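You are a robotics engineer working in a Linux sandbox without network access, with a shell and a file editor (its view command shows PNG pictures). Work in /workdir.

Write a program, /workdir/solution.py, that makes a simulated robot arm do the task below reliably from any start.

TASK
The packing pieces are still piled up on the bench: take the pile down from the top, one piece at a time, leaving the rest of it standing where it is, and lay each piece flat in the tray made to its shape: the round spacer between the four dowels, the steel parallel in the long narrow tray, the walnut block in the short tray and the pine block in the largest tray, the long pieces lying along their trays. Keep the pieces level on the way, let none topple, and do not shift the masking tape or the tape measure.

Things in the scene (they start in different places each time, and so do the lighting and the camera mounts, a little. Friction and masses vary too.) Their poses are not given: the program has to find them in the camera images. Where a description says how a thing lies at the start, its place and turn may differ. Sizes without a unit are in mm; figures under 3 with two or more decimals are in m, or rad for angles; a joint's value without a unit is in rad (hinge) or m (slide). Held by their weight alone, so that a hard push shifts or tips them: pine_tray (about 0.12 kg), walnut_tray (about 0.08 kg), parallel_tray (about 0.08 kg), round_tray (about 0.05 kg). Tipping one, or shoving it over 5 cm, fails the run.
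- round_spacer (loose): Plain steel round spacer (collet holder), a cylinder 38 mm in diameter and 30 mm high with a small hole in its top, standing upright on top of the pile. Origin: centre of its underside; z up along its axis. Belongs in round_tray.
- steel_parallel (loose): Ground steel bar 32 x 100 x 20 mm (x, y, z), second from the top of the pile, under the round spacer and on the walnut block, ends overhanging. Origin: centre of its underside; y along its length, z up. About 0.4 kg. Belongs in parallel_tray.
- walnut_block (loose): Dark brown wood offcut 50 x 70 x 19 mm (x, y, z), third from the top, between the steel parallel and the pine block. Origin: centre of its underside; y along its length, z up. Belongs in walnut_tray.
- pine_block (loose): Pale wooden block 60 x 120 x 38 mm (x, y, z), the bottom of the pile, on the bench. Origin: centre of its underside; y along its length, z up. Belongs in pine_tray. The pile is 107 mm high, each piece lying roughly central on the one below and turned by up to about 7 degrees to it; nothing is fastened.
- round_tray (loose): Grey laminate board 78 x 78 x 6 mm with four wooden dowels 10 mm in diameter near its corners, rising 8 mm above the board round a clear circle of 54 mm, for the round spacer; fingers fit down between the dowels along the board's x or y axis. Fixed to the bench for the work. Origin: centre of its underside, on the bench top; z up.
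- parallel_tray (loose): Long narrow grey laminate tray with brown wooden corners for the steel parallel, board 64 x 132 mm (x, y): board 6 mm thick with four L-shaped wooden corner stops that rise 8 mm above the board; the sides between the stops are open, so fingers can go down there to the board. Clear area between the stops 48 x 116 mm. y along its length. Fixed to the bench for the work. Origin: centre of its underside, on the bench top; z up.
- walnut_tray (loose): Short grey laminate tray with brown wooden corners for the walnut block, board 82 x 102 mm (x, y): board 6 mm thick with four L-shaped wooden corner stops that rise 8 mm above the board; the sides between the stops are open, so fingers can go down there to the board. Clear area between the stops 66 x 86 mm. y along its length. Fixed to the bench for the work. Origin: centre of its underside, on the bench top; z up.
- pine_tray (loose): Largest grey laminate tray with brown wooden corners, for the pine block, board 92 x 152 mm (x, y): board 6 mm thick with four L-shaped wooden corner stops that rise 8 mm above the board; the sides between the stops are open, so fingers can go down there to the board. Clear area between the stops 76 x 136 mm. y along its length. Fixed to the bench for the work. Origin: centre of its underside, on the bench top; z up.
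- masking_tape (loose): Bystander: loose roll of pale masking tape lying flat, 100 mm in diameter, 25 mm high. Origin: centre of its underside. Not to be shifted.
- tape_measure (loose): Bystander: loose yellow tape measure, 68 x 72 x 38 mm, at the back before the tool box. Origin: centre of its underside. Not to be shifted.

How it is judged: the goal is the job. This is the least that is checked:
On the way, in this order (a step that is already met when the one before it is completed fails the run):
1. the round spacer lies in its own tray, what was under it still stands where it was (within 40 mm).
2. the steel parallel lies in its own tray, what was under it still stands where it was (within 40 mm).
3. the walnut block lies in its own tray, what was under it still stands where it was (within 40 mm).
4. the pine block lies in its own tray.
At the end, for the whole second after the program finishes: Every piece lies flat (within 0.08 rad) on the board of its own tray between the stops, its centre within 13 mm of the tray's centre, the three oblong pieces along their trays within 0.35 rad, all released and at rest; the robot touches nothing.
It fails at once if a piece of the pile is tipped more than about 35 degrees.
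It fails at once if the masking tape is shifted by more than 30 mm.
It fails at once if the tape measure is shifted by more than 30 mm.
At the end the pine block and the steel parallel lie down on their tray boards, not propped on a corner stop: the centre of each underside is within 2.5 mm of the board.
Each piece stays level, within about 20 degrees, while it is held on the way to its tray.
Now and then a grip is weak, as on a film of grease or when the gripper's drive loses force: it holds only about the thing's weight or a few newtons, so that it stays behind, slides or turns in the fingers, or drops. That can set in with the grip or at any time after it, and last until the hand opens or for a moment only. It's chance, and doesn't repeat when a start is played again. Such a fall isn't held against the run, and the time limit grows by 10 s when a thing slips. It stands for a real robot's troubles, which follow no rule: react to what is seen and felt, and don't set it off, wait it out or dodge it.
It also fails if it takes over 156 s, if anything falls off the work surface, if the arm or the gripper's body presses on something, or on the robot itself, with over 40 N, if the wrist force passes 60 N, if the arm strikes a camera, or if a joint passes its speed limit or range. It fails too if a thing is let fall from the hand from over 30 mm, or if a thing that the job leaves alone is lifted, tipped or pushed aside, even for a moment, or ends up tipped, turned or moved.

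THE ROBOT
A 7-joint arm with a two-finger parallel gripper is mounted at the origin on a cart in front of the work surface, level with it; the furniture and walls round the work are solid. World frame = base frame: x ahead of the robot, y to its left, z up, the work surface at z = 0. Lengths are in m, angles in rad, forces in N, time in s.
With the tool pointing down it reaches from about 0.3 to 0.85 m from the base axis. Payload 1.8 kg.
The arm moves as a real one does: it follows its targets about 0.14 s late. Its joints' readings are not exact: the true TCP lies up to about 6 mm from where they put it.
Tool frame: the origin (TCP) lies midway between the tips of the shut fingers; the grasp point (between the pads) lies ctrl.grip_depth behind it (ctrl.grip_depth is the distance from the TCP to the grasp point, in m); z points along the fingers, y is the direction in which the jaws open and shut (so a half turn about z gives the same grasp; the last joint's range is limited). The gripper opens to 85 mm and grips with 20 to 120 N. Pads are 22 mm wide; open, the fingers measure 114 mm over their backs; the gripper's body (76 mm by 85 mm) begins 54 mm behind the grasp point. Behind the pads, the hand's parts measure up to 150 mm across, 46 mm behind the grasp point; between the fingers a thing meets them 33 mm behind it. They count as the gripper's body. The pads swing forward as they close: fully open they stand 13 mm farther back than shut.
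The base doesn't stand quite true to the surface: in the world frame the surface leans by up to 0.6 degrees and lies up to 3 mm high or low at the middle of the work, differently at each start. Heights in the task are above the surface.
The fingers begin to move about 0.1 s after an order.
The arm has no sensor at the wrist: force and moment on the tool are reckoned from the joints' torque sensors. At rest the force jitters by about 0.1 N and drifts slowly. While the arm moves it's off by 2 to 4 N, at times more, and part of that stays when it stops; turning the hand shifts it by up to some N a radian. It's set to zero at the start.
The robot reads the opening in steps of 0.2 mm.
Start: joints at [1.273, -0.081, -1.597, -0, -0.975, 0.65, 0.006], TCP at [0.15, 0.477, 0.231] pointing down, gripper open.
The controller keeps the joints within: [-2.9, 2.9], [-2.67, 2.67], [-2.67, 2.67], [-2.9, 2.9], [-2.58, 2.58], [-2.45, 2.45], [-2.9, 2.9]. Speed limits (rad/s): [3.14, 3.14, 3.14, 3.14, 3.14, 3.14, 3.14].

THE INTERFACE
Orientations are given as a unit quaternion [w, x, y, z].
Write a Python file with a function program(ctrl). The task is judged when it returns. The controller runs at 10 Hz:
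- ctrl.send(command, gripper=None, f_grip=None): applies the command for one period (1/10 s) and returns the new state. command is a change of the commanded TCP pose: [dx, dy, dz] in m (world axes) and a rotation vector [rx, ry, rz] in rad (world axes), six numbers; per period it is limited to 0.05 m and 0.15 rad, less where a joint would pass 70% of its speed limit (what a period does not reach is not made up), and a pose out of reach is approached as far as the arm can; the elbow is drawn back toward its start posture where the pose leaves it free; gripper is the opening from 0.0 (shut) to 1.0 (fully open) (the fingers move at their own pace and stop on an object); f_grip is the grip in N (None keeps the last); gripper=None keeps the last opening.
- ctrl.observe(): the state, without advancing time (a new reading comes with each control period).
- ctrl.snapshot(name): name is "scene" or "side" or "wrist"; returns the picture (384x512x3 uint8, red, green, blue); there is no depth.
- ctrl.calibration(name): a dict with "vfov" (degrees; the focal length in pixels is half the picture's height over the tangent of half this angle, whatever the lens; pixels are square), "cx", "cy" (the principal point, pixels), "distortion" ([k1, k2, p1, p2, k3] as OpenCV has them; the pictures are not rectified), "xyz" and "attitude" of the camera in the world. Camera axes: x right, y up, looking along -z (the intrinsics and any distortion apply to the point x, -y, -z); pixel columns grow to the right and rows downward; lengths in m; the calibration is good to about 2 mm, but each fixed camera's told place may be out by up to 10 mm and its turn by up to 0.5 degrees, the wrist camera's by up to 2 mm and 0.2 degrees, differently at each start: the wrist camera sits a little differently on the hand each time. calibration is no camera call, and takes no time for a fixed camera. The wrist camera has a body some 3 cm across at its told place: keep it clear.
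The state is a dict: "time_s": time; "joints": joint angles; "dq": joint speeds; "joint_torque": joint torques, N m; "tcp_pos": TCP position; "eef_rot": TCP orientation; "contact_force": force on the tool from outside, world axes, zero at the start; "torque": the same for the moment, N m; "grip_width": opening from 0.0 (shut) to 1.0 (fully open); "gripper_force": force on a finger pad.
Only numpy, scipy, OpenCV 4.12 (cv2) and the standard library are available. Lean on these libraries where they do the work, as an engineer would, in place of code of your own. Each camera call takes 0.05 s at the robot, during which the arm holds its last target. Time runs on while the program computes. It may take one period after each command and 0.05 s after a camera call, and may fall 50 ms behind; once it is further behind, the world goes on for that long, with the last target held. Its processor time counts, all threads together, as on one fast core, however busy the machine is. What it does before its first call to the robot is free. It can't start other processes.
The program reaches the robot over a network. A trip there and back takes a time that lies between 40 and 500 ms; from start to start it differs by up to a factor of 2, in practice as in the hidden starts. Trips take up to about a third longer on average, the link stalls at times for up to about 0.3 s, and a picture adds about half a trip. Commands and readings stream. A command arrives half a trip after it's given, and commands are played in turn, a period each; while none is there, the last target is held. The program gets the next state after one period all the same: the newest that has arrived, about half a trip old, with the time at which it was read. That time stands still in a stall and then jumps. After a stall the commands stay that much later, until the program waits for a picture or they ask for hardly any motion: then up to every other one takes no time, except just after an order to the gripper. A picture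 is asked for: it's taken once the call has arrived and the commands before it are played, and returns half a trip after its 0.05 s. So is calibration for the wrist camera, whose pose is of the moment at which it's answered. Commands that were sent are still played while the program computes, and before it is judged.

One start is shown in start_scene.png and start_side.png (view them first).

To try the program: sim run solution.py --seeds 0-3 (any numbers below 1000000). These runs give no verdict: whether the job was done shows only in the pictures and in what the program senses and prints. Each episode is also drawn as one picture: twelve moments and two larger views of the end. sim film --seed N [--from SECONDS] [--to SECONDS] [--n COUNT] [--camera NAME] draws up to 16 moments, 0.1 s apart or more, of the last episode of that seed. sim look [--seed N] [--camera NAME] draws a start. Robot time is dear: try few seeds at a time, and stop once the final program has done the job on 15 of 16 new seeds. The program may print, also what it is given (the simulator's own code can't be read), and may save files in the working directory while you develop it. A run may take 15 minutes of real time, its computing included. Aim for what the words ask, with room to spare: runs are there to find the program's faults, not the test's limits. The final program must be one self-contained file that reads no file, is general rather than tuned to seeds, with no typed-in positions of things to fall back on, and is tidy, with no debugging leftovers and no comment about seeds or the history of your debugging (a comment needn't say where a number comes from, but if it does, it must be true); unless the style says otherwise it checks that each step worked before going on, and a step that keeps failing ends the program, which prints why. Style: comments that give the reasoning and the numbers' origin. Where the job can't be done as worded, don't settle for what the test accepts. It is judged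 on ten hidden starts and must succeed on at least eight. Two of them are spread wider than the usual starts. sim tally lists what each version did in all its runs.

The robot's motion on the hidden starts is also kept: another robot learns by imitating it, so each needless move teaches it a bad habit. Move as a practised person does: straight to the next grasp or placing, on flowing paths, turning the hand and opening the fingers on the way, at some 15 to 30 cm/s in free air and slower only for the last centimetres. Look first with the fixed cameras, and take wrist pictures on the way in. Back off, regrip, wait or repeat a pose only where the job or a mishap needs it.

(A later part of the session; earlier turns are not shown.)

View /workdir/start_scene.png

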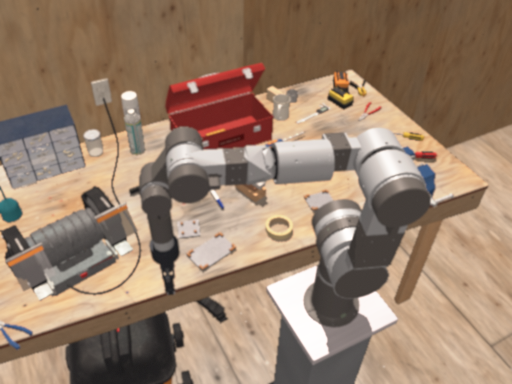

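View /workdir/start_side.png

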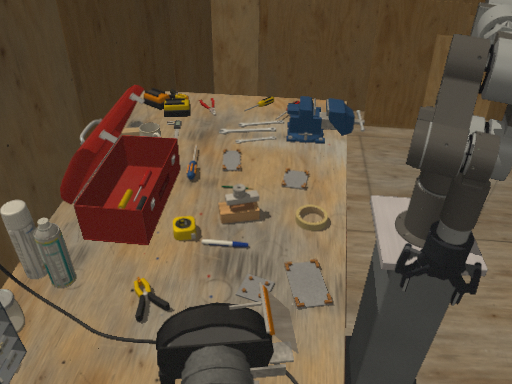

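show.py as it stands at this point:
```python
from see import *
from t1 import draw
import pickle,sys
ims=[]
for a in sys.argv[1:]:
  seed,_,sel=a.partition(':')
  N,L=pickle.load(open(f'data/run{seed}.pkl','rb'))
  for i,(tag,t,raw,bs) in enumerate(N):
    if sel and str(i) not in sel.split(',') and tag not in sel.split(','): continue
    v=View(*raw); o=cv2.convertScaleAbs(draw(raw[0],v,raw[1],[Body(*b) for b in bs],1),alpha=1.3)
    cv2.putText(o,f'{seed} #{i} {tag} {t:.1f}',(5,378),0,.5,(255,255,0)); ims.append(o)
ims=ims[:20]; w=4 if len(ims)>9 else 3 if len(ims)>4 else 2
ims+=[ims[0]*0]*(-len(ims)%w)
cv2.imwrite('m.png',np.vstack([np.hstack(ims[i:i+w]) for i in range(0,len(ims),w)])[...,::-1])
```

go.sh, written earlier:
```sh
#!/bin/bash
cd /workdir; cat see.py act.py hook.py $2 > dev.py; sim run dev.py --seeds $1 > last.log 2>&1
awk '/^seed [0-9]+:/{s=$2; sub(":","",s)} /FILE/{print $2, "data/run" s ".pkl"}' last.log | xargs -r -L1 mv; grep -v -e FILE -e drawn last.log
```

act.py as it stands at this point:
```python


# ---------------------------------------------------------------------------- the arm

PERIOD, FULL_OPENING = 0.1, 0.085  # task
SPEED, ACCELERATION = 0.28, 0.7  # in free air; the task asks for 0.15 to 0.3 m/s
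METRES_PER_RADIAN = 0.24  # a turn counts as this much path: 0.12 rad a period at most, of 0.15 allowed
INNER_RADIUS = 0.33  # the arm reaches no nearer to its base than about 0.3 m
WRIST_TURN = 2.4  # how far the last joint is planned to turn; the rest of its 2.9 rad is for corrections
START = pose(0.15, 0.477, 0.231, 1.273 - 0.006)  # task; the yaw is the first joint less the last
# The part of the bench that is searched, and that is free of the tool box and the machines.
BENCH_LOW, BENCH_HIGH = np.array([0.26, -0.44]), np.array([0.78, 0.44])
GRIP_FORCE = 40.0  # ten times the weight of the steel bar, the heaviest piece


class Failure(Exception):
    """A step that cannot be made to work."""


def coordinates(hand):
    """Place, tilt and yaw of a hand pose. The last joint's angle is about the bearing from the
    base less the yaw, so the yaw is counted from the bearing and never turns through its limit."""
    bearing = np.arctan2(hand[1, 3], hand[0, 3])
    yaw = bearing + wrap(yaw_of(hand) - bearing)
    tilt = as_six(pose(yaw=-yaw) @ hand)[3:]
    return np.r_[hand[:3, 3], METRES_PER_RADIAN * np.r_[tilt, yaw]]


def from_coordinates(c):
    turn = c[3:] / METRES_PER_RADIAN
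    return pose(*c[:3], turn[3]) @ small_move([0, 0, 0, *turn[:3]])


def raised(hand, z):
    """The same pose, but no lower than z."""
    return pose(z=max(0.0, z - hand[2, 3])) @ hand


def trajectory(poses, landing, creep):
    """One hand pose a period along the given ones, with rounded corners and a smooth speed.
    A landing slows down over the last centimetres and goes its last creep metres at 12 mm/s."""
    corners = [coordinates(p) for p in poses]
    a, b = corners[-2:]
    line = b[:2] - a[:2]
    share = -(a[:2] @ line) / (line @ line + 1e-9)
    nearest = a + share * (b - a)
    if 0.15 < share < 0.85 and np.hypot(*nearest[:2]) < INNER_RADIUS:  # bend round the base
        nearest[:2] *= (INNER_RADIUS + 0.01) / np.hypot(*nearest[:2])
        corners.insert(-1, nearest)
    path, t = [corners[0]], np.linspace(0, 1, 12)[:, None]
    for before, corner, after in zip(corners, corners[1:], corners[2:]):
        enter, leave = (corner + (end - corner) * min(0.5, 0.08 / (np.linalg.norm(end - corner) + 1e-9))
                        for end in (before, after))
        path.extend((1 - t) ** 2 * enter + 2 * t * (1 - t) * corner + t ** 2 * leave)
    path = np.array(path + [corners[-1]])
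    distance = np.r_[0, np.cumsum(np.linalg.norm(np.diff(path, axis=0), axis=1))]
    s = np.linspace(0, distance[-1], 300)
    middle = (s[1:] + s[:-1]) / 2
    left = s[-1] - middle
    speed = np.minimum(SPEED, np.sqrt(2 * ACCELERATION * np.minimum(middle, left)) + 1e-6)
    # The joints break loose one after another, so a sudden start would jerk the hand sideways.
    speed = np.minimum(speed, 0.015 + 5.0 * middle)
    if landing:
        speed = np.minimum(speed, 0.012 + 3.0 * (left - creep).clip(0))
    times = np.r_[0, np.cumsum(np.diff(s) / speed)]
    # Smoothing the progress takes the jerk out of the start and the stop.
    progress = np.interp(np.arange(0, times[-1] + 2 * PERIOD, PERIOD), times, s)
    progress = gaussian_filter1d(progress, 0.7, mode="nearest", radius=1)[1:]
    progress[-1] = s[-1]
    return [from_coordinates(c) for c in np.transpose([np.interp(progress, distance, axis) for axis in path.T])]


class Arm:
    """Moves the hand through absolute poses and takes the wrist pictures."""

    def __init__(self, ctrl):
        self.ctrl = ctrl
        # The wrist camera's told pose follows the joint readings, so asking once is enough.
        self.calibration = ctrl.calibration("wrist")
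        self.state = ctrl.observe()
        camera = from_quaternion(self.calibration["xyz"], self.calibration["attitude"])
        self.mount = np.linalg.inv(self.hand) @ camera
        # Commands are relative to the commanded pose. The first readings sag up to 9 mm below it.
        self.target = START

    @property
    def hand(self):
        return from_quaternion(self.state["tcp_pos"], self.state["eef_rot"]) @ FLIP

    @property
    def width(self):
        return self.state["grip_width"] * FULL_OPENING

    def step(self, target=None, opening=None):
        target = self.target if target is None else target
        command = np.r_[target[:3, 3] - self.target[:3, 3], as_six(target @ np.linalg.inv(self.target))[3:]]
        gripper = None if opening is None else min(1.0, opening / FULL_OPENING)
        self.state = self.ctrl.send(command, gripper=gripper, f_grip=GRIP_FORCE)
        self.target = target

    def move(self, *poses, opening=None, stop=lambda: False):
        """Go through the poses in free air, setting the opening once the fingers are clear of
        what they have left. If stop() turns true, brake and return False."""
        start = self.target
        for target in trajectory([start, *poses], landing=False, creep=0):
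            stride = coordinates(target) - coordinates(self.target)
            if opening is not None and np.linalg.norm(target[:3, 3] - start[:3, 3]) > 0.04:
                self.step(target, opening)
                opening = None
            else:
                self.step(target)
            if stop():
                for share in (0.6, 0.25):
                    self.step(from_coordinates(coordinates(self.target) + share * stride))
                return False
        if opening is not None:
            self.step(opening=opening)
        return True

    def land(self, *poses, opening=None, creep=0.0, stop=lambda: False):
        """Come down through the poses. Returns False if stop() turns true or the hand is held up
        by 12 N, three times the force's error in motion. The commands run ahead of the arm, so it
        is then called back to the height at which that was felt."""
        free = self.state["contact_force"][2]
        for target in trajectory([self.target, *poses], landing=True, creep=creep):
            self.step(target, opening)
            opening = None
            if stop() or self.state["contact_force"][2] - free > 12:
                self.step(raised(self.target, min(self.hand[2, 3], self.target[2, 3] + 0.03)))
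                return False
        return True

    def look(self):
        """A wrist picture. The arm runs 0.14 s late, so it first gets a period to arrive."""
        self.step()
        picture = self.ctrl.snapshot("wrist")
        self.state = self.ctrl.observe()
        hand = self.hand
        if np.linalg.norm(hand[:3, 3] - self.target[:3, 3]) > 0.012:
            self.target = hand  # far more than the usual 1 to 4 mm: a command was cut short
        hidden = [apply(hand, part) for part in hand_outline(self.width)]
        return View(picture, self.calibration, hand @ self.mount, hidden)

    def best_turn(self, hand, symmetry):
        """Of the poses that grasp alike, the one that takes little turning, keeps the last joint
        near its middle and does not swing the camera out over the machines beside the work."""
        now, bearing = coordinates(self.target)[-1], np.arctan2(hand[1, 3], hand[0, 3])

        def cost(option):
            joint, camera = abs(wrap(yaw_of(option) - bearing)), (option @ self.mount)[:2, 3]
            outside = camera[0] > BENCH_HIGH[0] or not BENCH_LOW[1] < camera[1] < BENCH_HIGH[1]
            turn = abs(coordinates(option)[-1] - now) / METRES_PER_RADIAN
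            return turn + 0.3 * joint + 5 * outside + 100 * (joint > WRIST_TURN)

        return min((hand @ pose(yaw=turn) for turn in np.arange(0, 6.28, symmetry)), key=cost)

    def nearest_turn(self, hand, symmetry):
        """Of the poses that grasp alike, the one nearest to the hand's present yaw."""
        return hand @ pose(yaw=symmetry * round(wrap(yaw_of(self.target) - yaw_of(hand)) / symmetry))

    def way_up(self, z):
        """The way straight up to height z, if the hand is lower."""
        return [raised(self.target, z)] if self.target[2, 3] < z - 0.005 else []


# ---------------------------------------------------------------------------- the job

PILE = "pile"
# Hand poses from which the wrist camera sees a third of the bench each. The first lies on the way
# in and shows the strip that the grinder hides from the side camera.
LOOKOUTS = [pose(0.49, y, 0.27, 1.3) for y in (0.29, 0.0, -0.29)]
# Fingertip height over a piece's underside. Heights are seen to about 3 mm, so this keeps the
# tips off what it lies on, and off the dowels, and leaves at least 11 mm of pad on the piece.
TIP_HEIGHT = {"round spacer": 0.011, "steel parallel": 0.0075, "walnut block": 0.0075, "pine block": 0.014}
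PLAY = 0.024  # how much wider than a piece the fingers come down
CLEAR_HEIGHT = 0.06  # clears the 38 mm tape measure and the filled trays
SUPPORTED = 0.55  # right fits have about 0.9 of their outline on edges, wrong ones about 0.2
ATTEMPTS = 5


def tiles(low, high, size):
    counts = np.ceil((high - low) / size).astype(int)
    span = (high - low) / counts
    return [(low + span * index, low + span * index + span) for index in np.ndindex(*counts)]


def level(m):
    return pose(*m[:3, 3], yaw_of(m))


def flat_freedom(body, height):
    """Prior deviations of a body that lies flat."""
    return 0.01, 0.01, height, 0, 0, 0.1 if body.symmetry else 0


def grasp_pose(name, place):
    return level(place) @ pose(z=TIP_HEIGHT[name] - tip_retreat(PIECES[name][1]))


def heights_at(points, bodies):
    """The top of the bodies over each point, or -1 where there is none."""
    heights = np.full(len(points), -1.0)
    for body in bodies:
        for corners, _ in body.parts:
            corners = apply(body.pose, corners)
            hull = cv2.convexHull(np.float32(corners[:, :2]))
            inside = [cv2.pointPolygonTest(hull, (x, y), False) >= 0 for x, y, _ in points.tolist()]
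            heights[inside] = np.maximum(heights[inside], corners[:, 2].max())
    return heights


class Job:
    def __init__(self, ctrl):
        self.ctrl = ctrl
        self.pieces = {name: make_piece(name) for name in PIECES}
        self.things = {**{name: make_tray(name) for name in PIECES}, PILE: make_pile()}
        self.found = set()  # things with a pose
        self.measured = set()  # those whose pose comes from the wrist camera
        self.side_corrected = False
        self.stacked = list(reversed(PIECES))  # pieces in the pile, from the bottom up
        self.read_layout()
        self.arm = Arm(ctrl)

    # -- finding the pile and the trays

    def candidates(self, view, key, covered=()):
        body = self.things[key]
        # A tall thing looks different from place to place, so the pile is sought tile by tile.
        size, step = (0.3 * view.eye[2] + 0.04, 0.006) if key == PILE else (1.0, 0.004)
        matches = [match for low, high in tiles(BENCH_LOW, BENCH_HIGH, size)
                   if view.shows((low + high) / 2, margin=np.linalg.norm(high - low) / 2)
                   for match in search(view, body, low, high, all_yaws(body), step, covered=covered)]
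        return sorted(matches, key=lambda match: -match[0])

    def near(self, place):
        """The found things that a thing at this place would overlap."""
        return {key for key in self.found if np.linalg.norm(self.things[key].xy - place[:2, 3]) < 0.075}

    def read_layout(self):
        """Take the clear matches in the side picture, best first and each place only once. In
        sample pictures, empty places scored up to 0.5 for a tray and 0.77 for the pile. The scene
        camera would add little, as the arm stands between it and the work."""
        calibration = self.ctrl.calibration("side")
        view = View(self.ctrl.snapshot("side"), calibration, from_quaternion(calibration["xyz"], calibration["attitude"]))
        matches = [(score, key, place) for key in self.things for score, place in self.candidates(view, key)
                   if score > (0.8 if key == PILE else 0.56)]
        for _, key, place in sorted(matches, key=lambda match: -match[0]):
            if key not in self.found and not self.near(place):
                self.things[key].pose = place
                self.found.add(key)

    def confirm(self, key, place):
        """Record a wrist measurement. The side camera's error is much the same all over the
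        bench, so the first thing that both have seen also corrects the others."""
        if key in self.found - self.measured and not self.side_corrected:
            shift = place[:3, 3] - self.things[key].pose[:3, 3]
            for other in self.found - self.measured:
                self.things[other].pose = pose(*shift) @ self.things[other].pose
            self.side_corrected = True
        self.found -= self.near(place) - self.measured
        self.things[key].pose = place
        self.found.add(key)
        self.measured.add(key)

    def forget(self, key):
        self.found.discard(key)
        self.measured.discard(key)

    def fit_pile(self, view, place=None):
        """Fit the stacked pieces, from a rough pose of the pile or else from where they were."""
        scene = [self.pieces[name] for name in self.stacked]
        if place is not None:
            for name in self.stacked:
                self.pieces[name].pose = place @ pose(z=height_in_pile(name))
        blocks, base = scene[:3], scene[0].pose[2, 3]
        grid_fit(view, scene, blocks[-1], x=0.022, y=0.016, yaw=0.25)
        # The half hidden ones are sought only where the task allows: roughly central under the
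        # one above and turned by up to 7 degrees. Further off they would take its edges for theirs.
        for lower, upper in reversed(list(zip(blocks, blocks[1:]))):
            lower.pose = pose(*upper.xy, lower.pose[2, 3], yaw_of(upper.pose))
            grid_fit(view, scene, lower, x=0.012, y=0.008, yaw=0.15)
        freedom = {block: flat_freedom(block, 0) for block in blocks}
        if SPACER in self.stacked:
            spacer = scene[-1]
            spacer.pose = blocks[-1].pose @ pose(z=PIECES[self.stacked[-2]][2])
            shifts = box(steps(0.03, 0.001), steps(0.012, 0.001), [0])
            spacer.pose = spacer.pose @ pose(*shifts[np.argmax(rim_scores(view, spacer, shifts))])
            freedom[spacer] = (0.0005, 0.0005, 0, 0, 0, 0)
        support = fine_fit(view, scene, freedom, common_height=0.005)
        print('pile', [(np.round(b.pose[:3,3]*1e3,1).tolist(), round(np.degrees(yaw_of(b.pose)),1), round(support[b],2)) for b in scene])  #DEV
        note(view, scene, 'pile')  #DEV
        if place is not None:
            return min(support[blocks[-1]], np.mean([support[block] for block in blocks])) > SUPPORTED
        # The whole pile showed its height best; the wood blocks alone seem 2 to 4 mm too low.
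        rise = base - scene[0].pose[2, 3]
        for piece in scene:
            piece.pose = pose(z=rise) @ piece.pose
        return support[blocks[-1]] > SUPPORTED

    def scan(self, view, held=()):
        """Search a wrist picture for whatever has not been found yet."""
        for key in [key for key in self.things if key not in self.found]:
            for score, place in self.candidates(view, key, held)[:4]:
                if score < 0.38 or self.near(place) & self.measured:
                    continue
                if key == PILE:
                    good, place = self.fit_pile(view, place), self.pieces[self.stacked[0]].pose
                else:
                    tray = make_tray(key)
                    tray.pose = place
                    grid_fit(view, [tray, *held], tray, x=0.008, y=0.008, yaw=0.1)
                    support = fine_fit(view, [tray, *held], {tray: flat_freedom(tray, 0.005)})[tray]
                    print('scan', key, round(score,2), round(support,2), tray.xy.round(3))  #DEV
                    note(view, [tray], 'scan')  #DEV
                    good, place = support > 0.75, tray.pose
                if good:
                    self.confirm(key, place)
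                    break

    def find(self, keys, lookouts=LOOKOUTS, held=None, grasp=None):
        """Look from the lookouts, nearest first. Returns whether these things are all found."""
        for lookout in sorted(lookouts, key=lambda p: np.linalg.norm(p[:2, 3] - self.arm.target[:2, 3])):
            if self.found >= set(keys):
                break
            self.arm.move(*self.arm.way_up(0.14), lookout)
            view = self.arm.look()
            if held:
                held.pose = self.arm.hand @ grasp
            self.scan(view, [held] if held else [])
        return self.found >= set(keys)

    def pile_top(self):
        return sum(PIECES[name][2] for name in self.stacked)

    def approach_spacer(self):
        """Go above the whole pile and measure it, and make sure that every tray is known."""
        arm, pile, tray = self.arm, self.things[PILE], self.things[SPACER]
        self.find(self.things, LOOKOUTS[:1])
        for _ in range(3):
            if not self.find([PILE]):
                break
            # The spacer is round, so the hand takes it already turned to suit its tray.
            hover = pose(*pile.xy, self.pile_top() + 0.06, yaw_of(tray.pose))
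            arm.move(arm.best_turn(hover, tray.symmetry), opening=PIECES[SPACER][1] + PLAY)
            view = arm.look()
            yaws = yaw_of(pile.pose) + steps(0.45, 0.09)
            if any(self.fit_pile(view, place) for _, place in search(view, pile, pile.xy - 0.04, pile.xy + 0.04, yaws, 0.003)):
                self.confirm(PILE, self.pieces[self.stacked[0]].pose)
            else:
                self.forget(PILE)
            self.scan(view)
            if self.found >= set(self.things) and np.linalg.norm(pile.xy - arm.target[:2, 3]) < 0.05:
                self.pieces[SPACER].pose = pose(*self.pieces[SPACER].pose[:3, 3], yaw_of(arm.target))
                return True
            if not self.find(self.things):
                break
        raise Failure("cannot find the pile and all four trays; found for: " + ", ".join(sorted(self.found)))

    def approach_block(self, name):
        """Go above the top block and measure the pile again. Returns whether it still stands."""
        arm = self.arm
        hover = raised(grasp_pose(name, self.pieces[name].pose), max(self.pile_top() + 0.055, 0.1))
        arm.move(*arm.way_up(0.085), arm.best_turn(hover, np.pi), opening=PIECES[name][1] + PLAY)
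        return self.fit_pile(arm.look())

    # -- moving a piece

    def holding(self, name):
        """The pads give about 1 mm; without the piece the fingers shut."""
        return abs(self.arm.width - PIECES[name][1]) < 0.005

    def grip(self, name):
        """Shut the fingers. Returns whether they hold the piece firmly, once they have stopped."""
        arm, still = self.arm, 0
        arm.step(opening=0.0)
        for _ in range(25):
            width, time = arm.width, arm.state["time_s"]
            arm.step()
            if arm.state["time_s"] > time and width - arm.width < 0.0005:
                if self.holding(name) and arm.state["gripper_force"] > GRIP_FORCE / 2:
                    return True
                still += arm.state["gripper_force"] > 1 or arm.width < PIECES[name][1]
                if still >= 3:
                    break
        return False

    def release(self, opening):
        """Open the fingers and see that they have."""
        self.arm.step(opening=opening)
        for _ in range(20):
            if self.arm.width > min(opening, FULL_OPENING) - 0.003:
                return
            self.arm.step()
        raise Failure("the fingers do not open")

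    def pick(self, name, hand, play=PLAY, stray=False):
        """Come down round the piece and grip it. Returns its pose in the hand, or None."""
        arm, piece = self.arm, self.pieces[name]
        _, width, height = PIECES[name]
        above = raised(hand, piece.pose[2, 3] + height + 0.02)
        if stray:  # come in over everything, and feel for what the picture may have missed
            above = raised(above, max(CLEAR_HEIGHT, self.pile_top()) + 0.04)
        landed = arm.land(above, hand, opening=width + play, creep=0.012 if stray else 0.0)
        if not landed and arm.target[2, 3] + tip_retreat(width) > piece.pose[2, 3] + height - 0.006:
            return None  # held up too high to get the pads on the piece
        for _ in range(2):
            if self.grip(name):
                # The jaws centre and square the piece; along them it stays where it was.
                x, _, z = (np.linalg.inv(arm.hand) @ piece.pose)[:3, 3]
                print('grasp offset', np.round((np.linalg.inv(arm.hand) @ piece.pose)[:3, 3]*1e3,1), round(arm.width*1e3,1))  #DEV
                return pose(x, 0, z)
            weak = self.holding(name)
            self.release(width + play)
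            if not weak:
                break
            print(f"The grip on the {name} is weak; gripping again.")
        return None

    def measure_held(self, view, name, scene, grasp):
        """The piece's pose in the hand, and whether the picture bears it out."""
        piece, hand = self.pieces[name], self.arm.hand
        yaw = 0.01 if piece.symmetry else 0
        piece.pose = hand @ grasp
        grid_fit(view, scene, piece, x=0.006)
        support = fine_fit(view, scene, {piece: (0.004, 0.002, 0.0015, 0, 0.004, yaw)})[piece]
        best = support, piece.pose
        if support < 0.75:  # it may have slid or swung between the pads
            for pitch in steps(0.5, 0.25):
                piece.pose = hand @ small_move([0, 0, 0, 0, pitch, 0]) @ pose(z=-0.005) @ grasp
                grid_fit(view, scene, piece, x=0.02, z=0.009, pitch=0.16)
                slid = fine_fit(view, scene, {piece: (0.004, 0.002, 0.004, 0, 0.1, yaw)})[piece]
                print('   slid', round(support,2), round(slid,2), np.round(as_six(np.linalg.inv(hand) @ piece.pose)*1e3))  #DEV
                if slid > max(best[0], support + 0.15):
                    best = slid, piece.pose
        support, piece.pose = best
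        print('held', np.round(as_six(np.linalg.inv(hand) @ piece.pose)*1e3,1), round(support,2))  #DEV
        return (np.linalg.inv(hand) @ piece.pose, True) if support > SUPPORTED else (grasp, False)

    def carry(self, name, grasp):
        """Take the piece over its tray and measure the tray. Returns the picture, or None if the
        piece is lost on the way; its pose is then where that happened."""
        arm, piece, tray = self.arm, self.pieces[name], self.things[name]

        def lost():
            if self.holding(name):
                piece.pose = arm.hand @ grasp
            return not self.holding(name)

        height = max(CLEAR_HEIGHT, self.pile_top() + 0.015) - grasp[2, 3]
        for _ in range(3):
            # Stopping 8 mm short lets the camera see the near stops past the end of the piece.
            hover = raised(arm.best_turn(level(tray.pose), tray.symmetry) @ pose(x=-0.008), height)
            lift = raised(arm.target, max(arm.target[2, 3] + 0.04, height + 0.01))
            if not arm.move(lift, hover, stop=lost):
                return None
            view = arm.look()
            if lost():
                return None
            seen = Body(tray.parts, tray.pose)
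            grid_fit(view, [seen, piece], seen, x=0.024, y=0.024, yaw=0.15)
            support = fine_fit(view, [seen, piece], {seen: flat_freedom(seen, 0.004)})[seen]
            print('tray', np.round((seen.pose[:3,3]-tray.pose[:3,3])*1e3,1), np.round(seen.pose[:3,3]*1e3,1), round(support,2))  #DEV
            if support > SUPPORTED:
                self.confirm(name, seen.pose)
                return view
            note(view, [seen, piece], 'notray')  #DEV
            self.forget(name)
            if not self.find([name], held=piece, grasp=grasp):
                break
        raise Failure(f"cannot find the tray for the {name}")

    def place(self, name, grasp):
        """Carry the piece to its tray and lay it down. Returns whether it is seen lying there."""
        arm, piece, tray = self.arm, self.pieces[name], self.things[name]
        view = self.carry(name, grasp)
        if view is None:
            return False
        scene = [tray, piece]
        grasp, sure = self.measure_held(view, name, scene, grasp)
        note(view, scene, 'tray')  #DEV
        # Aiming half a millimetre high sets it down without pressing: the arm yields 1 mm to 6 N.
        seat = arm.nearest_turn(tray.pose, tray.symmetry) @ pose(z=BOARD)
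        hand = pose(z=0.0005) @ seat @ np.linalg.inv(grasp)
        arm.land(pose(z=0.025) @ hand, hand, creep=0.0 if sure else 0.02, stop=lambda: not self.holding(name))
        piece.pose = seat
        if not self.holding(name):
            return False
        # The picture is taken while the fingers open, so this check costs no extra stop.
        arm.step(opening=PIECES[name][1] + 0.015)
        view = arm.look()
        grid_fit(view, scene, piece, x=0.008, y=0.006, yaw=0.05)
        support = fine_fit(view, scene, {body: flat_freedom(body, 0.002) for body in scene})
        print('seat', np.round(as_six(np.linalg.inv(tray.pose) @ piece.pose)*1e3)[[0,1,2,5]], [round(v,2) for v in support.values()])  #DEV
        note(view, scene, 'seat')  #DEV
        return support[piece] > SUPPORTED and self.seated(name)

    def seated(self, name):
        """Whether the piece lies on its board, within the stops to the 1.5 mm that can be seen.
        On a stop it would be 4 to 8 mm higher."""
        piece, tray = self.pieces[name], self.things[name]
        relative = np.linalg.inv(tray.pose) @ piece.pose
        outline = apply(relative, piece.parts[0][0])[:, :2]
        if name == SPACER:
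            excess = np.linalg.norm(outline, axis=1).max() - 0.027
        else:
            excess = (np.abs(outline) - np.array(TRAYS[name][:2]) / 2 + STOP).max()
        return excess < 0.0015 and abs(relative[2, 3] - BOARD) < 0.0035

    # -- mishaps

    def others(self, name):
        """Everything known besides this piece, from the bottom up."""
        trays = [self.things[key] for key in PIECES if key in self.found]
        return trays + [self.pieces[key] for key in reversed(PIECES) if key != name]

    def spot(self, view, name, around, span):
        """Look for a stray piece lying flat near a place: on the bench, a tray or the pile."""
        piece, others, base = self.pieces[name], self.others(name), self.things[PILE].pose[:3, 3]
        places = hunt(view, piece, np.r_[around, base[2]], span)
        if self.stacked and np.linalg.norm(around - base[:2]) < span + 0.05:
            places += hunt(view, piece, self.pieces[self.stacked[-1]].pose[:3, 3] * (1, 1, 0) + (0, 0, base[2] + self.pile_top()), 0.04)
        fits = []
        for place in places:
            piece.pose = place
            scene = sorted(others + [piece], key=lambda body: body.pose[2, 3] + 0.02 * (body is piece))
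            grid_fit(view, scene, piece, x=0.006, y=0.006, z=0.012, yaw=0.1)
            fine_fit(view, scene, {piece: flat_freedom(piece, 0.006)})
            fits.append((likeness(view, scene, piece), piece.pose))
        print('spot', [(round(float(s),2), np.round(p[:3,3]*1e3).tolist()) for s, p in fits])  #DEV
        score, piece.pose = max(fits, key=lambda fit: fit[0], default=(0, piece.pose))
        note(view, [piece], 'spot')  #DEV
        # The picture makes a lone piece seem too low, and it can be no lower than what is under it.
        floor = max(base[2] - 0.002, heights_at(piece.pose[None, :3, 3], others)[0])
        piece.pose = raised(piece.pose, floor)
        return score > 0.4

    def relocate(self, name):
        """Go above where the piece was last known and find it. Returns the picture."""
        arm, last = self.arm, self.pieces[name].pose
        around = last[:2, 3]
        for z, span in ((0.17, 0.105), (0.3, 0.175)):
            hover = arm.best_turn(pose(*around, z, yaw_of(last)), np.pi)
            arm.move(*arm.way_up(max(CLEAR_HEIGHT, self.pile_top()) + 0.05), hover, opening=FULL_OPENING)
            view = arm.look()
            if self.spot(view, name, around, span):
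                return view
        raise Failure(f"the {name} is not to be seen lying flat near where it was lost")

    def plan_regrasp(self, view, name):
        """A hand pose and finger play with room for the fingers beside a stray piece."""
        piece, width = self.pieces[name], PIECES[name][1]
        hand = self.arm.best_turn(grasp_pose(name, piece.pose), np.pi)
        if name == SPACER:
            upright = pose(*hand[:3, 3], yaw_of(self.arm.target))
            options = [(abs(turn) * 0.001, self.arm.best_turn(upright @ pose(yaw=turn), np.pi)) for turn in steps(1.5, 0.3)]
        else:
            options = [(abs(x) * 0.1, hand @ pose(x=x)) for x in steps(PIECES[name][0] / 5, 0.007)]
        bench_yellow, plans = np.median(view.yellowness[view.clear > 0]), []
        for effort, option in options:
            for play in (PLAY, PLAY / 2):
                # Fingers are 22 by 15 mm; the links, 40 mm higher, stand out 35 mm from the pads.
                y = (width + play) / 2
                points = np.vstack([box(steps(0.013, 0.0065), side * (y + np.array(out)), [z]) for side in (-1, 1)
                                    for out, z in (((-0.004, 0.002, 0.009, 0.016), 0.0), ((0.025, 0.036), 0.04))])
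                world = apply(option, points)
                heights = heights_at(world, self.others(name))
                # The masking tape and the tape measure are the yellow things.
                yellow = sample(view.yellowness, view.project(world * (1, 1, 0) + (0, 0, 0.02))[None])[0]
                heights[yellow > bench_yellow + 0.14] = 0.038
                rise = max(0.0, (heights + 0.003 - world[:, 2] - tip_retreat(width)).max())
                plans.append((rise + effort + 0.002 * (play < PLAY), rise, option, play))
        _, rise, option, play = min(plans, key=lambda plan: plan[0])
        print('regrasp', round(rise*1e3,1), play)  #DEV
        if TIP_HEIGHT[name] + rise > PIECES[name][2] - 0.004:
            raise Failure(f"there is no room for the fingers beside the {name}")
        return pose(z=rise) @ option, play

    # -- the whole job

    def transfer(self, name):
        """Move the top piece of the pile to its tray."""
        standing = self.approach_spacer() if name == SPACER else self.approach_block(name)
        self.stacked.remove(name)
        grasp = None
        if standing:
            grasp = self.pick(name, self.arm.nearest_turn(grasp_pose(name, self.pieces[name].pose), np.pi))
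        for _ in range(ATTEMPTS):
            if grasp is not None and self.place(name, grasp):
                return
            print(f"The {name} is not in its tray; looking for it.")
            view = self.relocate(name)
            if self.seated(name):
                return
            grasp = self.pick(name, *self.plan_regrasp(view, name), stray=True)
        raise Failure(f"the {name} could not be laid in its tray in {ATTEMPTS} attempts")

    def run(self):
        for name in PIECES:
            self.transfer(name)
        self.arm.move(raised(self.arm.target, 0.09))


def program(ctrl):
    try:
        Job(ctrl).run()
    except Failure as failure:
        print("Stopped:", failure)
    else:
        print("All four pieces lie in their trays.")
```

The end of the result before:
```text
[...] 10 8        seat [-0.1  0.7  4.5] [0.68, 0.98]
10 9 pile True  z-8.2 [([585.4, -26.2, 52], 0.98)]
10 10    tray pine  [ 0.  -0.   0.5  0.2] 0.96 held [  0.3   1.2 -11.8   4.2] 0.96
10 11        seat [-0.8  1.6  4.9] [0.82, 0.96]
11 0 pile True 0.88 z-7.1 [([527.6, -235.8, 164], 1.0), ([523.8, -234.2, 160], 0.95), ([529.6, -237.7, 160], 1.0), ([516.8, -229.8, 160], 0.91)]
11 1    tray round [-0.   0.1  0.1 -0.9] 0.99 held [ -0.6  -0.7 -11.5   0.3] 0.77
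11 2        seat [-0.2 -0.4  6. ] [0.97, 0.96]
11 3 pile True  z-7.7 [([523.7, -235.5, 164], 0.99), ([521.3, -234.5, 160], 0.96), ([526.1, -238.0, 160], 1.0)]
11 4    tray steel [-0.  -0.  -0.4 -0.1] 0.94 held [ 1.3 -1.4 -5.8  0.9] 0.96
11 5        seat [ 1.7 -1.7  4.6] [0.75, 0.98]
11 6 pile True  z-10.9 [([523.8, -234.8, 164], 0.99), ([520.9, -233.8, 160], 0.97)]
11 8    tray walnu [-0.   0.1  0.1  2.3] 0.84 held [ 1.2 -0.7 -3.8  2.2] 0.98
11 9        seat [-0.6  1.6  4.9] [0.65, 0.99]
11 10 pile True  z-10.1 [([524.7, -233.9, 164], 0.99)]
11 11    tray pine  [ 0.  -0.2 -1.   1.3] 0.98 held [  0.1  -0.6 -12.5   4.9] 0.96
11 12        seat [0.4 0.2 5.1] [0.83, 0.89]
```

```bash
cd /workdir; python3 - <<'E'
s=open('act.py').read()
s=s.replace("empty places scored up to 0.5 for a tray","empty places scored up to 0.56 for a tray").replace("else 0.56)","else 0.6)")
s=s.replace("if support < 0.75:  # it may","if support < 0.65:  # it may")
open('act.py','w').write(s)
E
cat > drop.py <<'E'
import random
_carry=Job.carry; DONE=set()
def carry(self,name,grasp):
    if name not in DONE:
        DONE.add(name); d=np.linalg.norm(self.things[name].xy-self.arm.target[:2,3])
        r=random.Random(int(d*1e6)); CUR.update(n=int(4+r.random()*(d/.028+4)),w=PIECES[name][1])
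    return _carry(self,name,grasp)
Job.carry=carry
def meddle(c,g,f):
    if 'n' in CUR:
        CUR['n']-=1
        if CUR['n']==0: print('FORCED DROP'); return (CUR['w']+.004)/.085,f
        if CUR['n']==-2: del CUR['n']; return 0.0,f
    return g,f
E
./go.sh 12-15 drop.py | grep -v -e " pile \[" -e "grasp off" -e " tray \[" ; python3 show.py 12:spot 13:spot 14:spot 15:spot
```

View /workdir/m.png

```text
seed 12: ran (14.42 s, 0.64 s of it while the program computed)
  peaks (forces smoothed over 0.04 s; joint_speed as a share of its limit): {'wrist_N': 4.91, 'joint_speed': 0.29}
  printed:
    8.6 FORCED DROP
    9.0 The round spacer is not in its tray; looking for it.
    10.6 spot [(0.0, [547.0, -364.0, 9.0]), (0.0, [747.0, -362.0, 12.0]), (0.16, [768.0, -194.0, -14.0]), (0.14, [763.0, -207.0, -5.0]), (-0.33, [547.0, -283.0, -13.0])]
    12.4 spot [(0.37, [830.0, -142.0, -1.0]), (0.24, [832.0, -214.0, -7.0]), (0.0, [808.0, -430.0, -1.0]), (0.0, [480.0, -430.0, -1.0]), (0.23, [765.0, -175.0, -14.0]), (0.37, [526.0, -277.0, 71.0])]
    12.4 Stopped: the round spacer is not to be seen lying flat near where it was lost
seed 13: ran (74.43 s, 2.75 s of it while the program computed)
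  peaks (forces smoothed over 0.04 s; joint_speed as a share of its limit): {'wrist_N': 8.31, 'joint_speed': 0.39}
  printed:
    2.8 scan pine block 0.85 0.99 [0.501 0.318]
    8.8 FORCED DROP
    9.6 The round spacer is not in its tray; looking for it.
    11.0 spot [(0.0, [493.0, -265.0, -4.0]), (0.0, [627.0, -383.0, -4.0]), (0.0, [563.0, -313.0, -4.0]), (0.0, [489.0, -264.0, -1.0]), (0.05, [500.0, -240.0, 1.0]), (0.56, [520.0, -270.0, 75.0])]
    11.0 regrasp 0.0 0.024
    16.1 held [ -1.   -1.1 -12.3   0.   -0.1   0. ] 0.83
    18.3 seat [-1.000e+00 -1.000e+00  6.000e+00  1.566e+03] [(0.96), (0.7)]
    24.9 FORCED DROP
    25.2 The steel parallel is not in its tray; looking for it.
    26.6 spot [(0.45, [518.0, -273.0, 8.0]), (-0.07, [505.0, -308.0, -16.0]), (-0.14, [547.0, -233.0, 4.0]), (0.5, [513.0, -277.0, -1.0]), (-0.08, [505.0, -310.0, -14.0]), (0.88, [519.0, -277.0, 53.0]), (0.29, [532.0, -289.0, 52.0]), (-0.01, [559.0, -289.0, 41.0]), (-0.11, [543.0, -283.0, 40.0]), (0.13, [517.0, -286.0, 69.0])]
    26.6 regrasp 0.0 0.024
    33.2 held [-1.5 -1.  -8.8  0.   0.8  0.3] 0.91
    35.1 seat [ 0.000e+00  1.000e+00  5.000e+00 -3.136e+03] [(0.78), (0.93)]
    41.5 FORCED DROP
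    42.3 The walnut block is not in its tray; looking for it.
    43.8 spot [(0.81, [471.0, -54.0, 16.0]), (0.24, [480.0, -61.0, -14.0]), (0.3, [477.0, -46.0, -11.0]), (0.23, [466.0, -50.0, 3.0]), (0.15, [502.0, -46.0, 12.0])]
    43.8 regrasp 0.0 0.024
    50.8    slid 0.42 0.34 [  -3.   -1.  -20.    0. -442.   -2.]
    50.8    slid 0.42 0.22 [ -15.   -1.   -4.    0. -270.   -0.]
    50.8    slid 0.42 0.97 [ -8.  -1.  -5.  -0. 197.  -1.]
    50.8    slid 0.42 0.56 [ -9.  -1.  -7.  -0. 219.  -1.]
    50.8    slid 0.42 0.88 [ -8.  -1.   4.  -0. 490.  -1.]
    50.8 held [-7.900e+00 -1.200e+00 -4.500e+00 -1.000e-01  1.971e+02 -1.400e+00] 0.97
    52.8 seat [ 0. -0.  6. -3.] [(0.68), (0.99)]
    61.4 FORCED DROP
    62.2 The pine block is not in its tray; looking for it.
    63.7 spot [(0.93, [486.0, 145.0, -5.0]), (0.56, [490.0, 130.0, -5.0]), (0.21, [471.0, 195.0, -5.0]), (0.41, [491.0, 146.0, -4.0]), (0.32, [477.0, 177.0, -6.0])]
    63.7 regrasp 0.0 0.024
    69.8 held [-2.6 -1.  -8.9  0.   0.4 -2.7] 0.86
    71.7 seat [  -0.    0.    5. 3138.] [(0.85), (0.88)]
    73.0 All four pieces lie in their trays.
seed 14: ran (13.62 s, 0.49 s of it while the program computed)
  peaks (forces smoothed over 0.04 s; joint_speed as a share of its limit): {'wrist_N': 5.24, 'joint_speed': 0.24}
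  printed:
    8.0 FORCED DROP
    8.4 The round spacer is not in its tray; looking for it.
    9.9 spot [(0.0, [522.0, 137.0, 6.0]), (0.0, [724.0, 141.0, -15.0]), (0.29, [648.0, 255.0, -10.0]), (0.32, [571.0, 261.0, -6.0]), (0.38, [734.0, 370.0, 8.0])]
    11.7 spot [(0.32, [747.0, 129.0, 3.0]), (0.18, [753.0, 146.0, 8.0]), (0.24, [736.0, 108.0, -13.0]), (0.07, [772.0, 338.0, -3.0]), (0.19, [726.0, 136.0, 9.0])]
    11.7 Stopped: the round spacer is not to be seen lying flat near where it was lost
seed 15: ran (71.02 s, 2.13 s of it while the program computed)
  peaks (forces smoothed over 0.04 s; joint_speed as a share of its limit): {'wrist_N': 8.27, 'joint_speed': 0.33}
  printed:
    8.0 FORCED DROP
    8.8 The round spacer is not in its tray; looking for it.
    10.0 spot [(0.65, [561.0, -212.0, -14.0]), (0.19, [587.0, -123.0, -13.0]), (0.26, [609.0, -122.0, -16.0]), (0.33, [559.0, -228.0, -17.0]), (0.16, [541.0, -220.0, -14.0])]
    10.0 regrasp 0.0 0.024
    16.1 held [  3.    1.6 -11.3  -0.    0.2  -0. ] 0.78
    18.4 seat [-1. -0.  6. -4.] [(0.93), (0.81)]
    25.0 FORCED DROP
    25.7 The steel parallel is not in its tray; looking for it.
    27.3 spot [(0.64, [429.0, -181.0, -9.0]), (0.0, [541.0, -285.0, 8.0]), (0.42, [389.0, -153.0, 2.0]), (0.37, [388.0, -212.0, -7.0]), (0.1, [464.0, -185.0, -16.0])]
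    27.3 regrasp 3.5 0.024
    33.0 held [  0.5   1.6 -11.6  -0.   -0.3  -0.1] 0.93
    35.1 seat [-0.  2.  5. -4.] [(0.76), (1.0)]
    42.1 FORCED DROP
    42.7 The walnut block is not in its tray; looking for it.
    44.3 spot [(0.85, [552.0, 274.0, 0.0]), (0.86, [552.0, 274.0, 1.0]), (0.31, [561.0, 282.0, -8.0]), (0.33, [543.0, 283.0, -17.0]), (0.18, [553.0, 258.0, 3.0])]
    44.3 regrasp 0.0 0.024
    49.7 held [-14.4   1.9  -6.    0.    0.4  11.9] 0.71
    51.6 seat [ 1. -3.  5. 54.] [(0.63), (0.99)]
    58.5 FORCED DROP
    59.0 The pine block is not in its tray; looking for it.
    60.6 spot [(0.76, [383.0, 200.0, -0.0]), (0.2, [367.0, 240.0, 8.0]), (0.53, [387.0, 210.0, 0.0]), (0.7, [384.0, 200.0, 2.0]), (0.78, [383.0, 200.0, -0.0])]
    60.6 regrasp 0.0 0.024
    66.1 held [  1.6   1.5 -10.6  -0.    4.5  -6.6] 0.93
    68.0 seat [-1. -0.  5. -9.] [(0.81), (0.88)]
    69.4 All four pieces lie in their trays.
4 run
```

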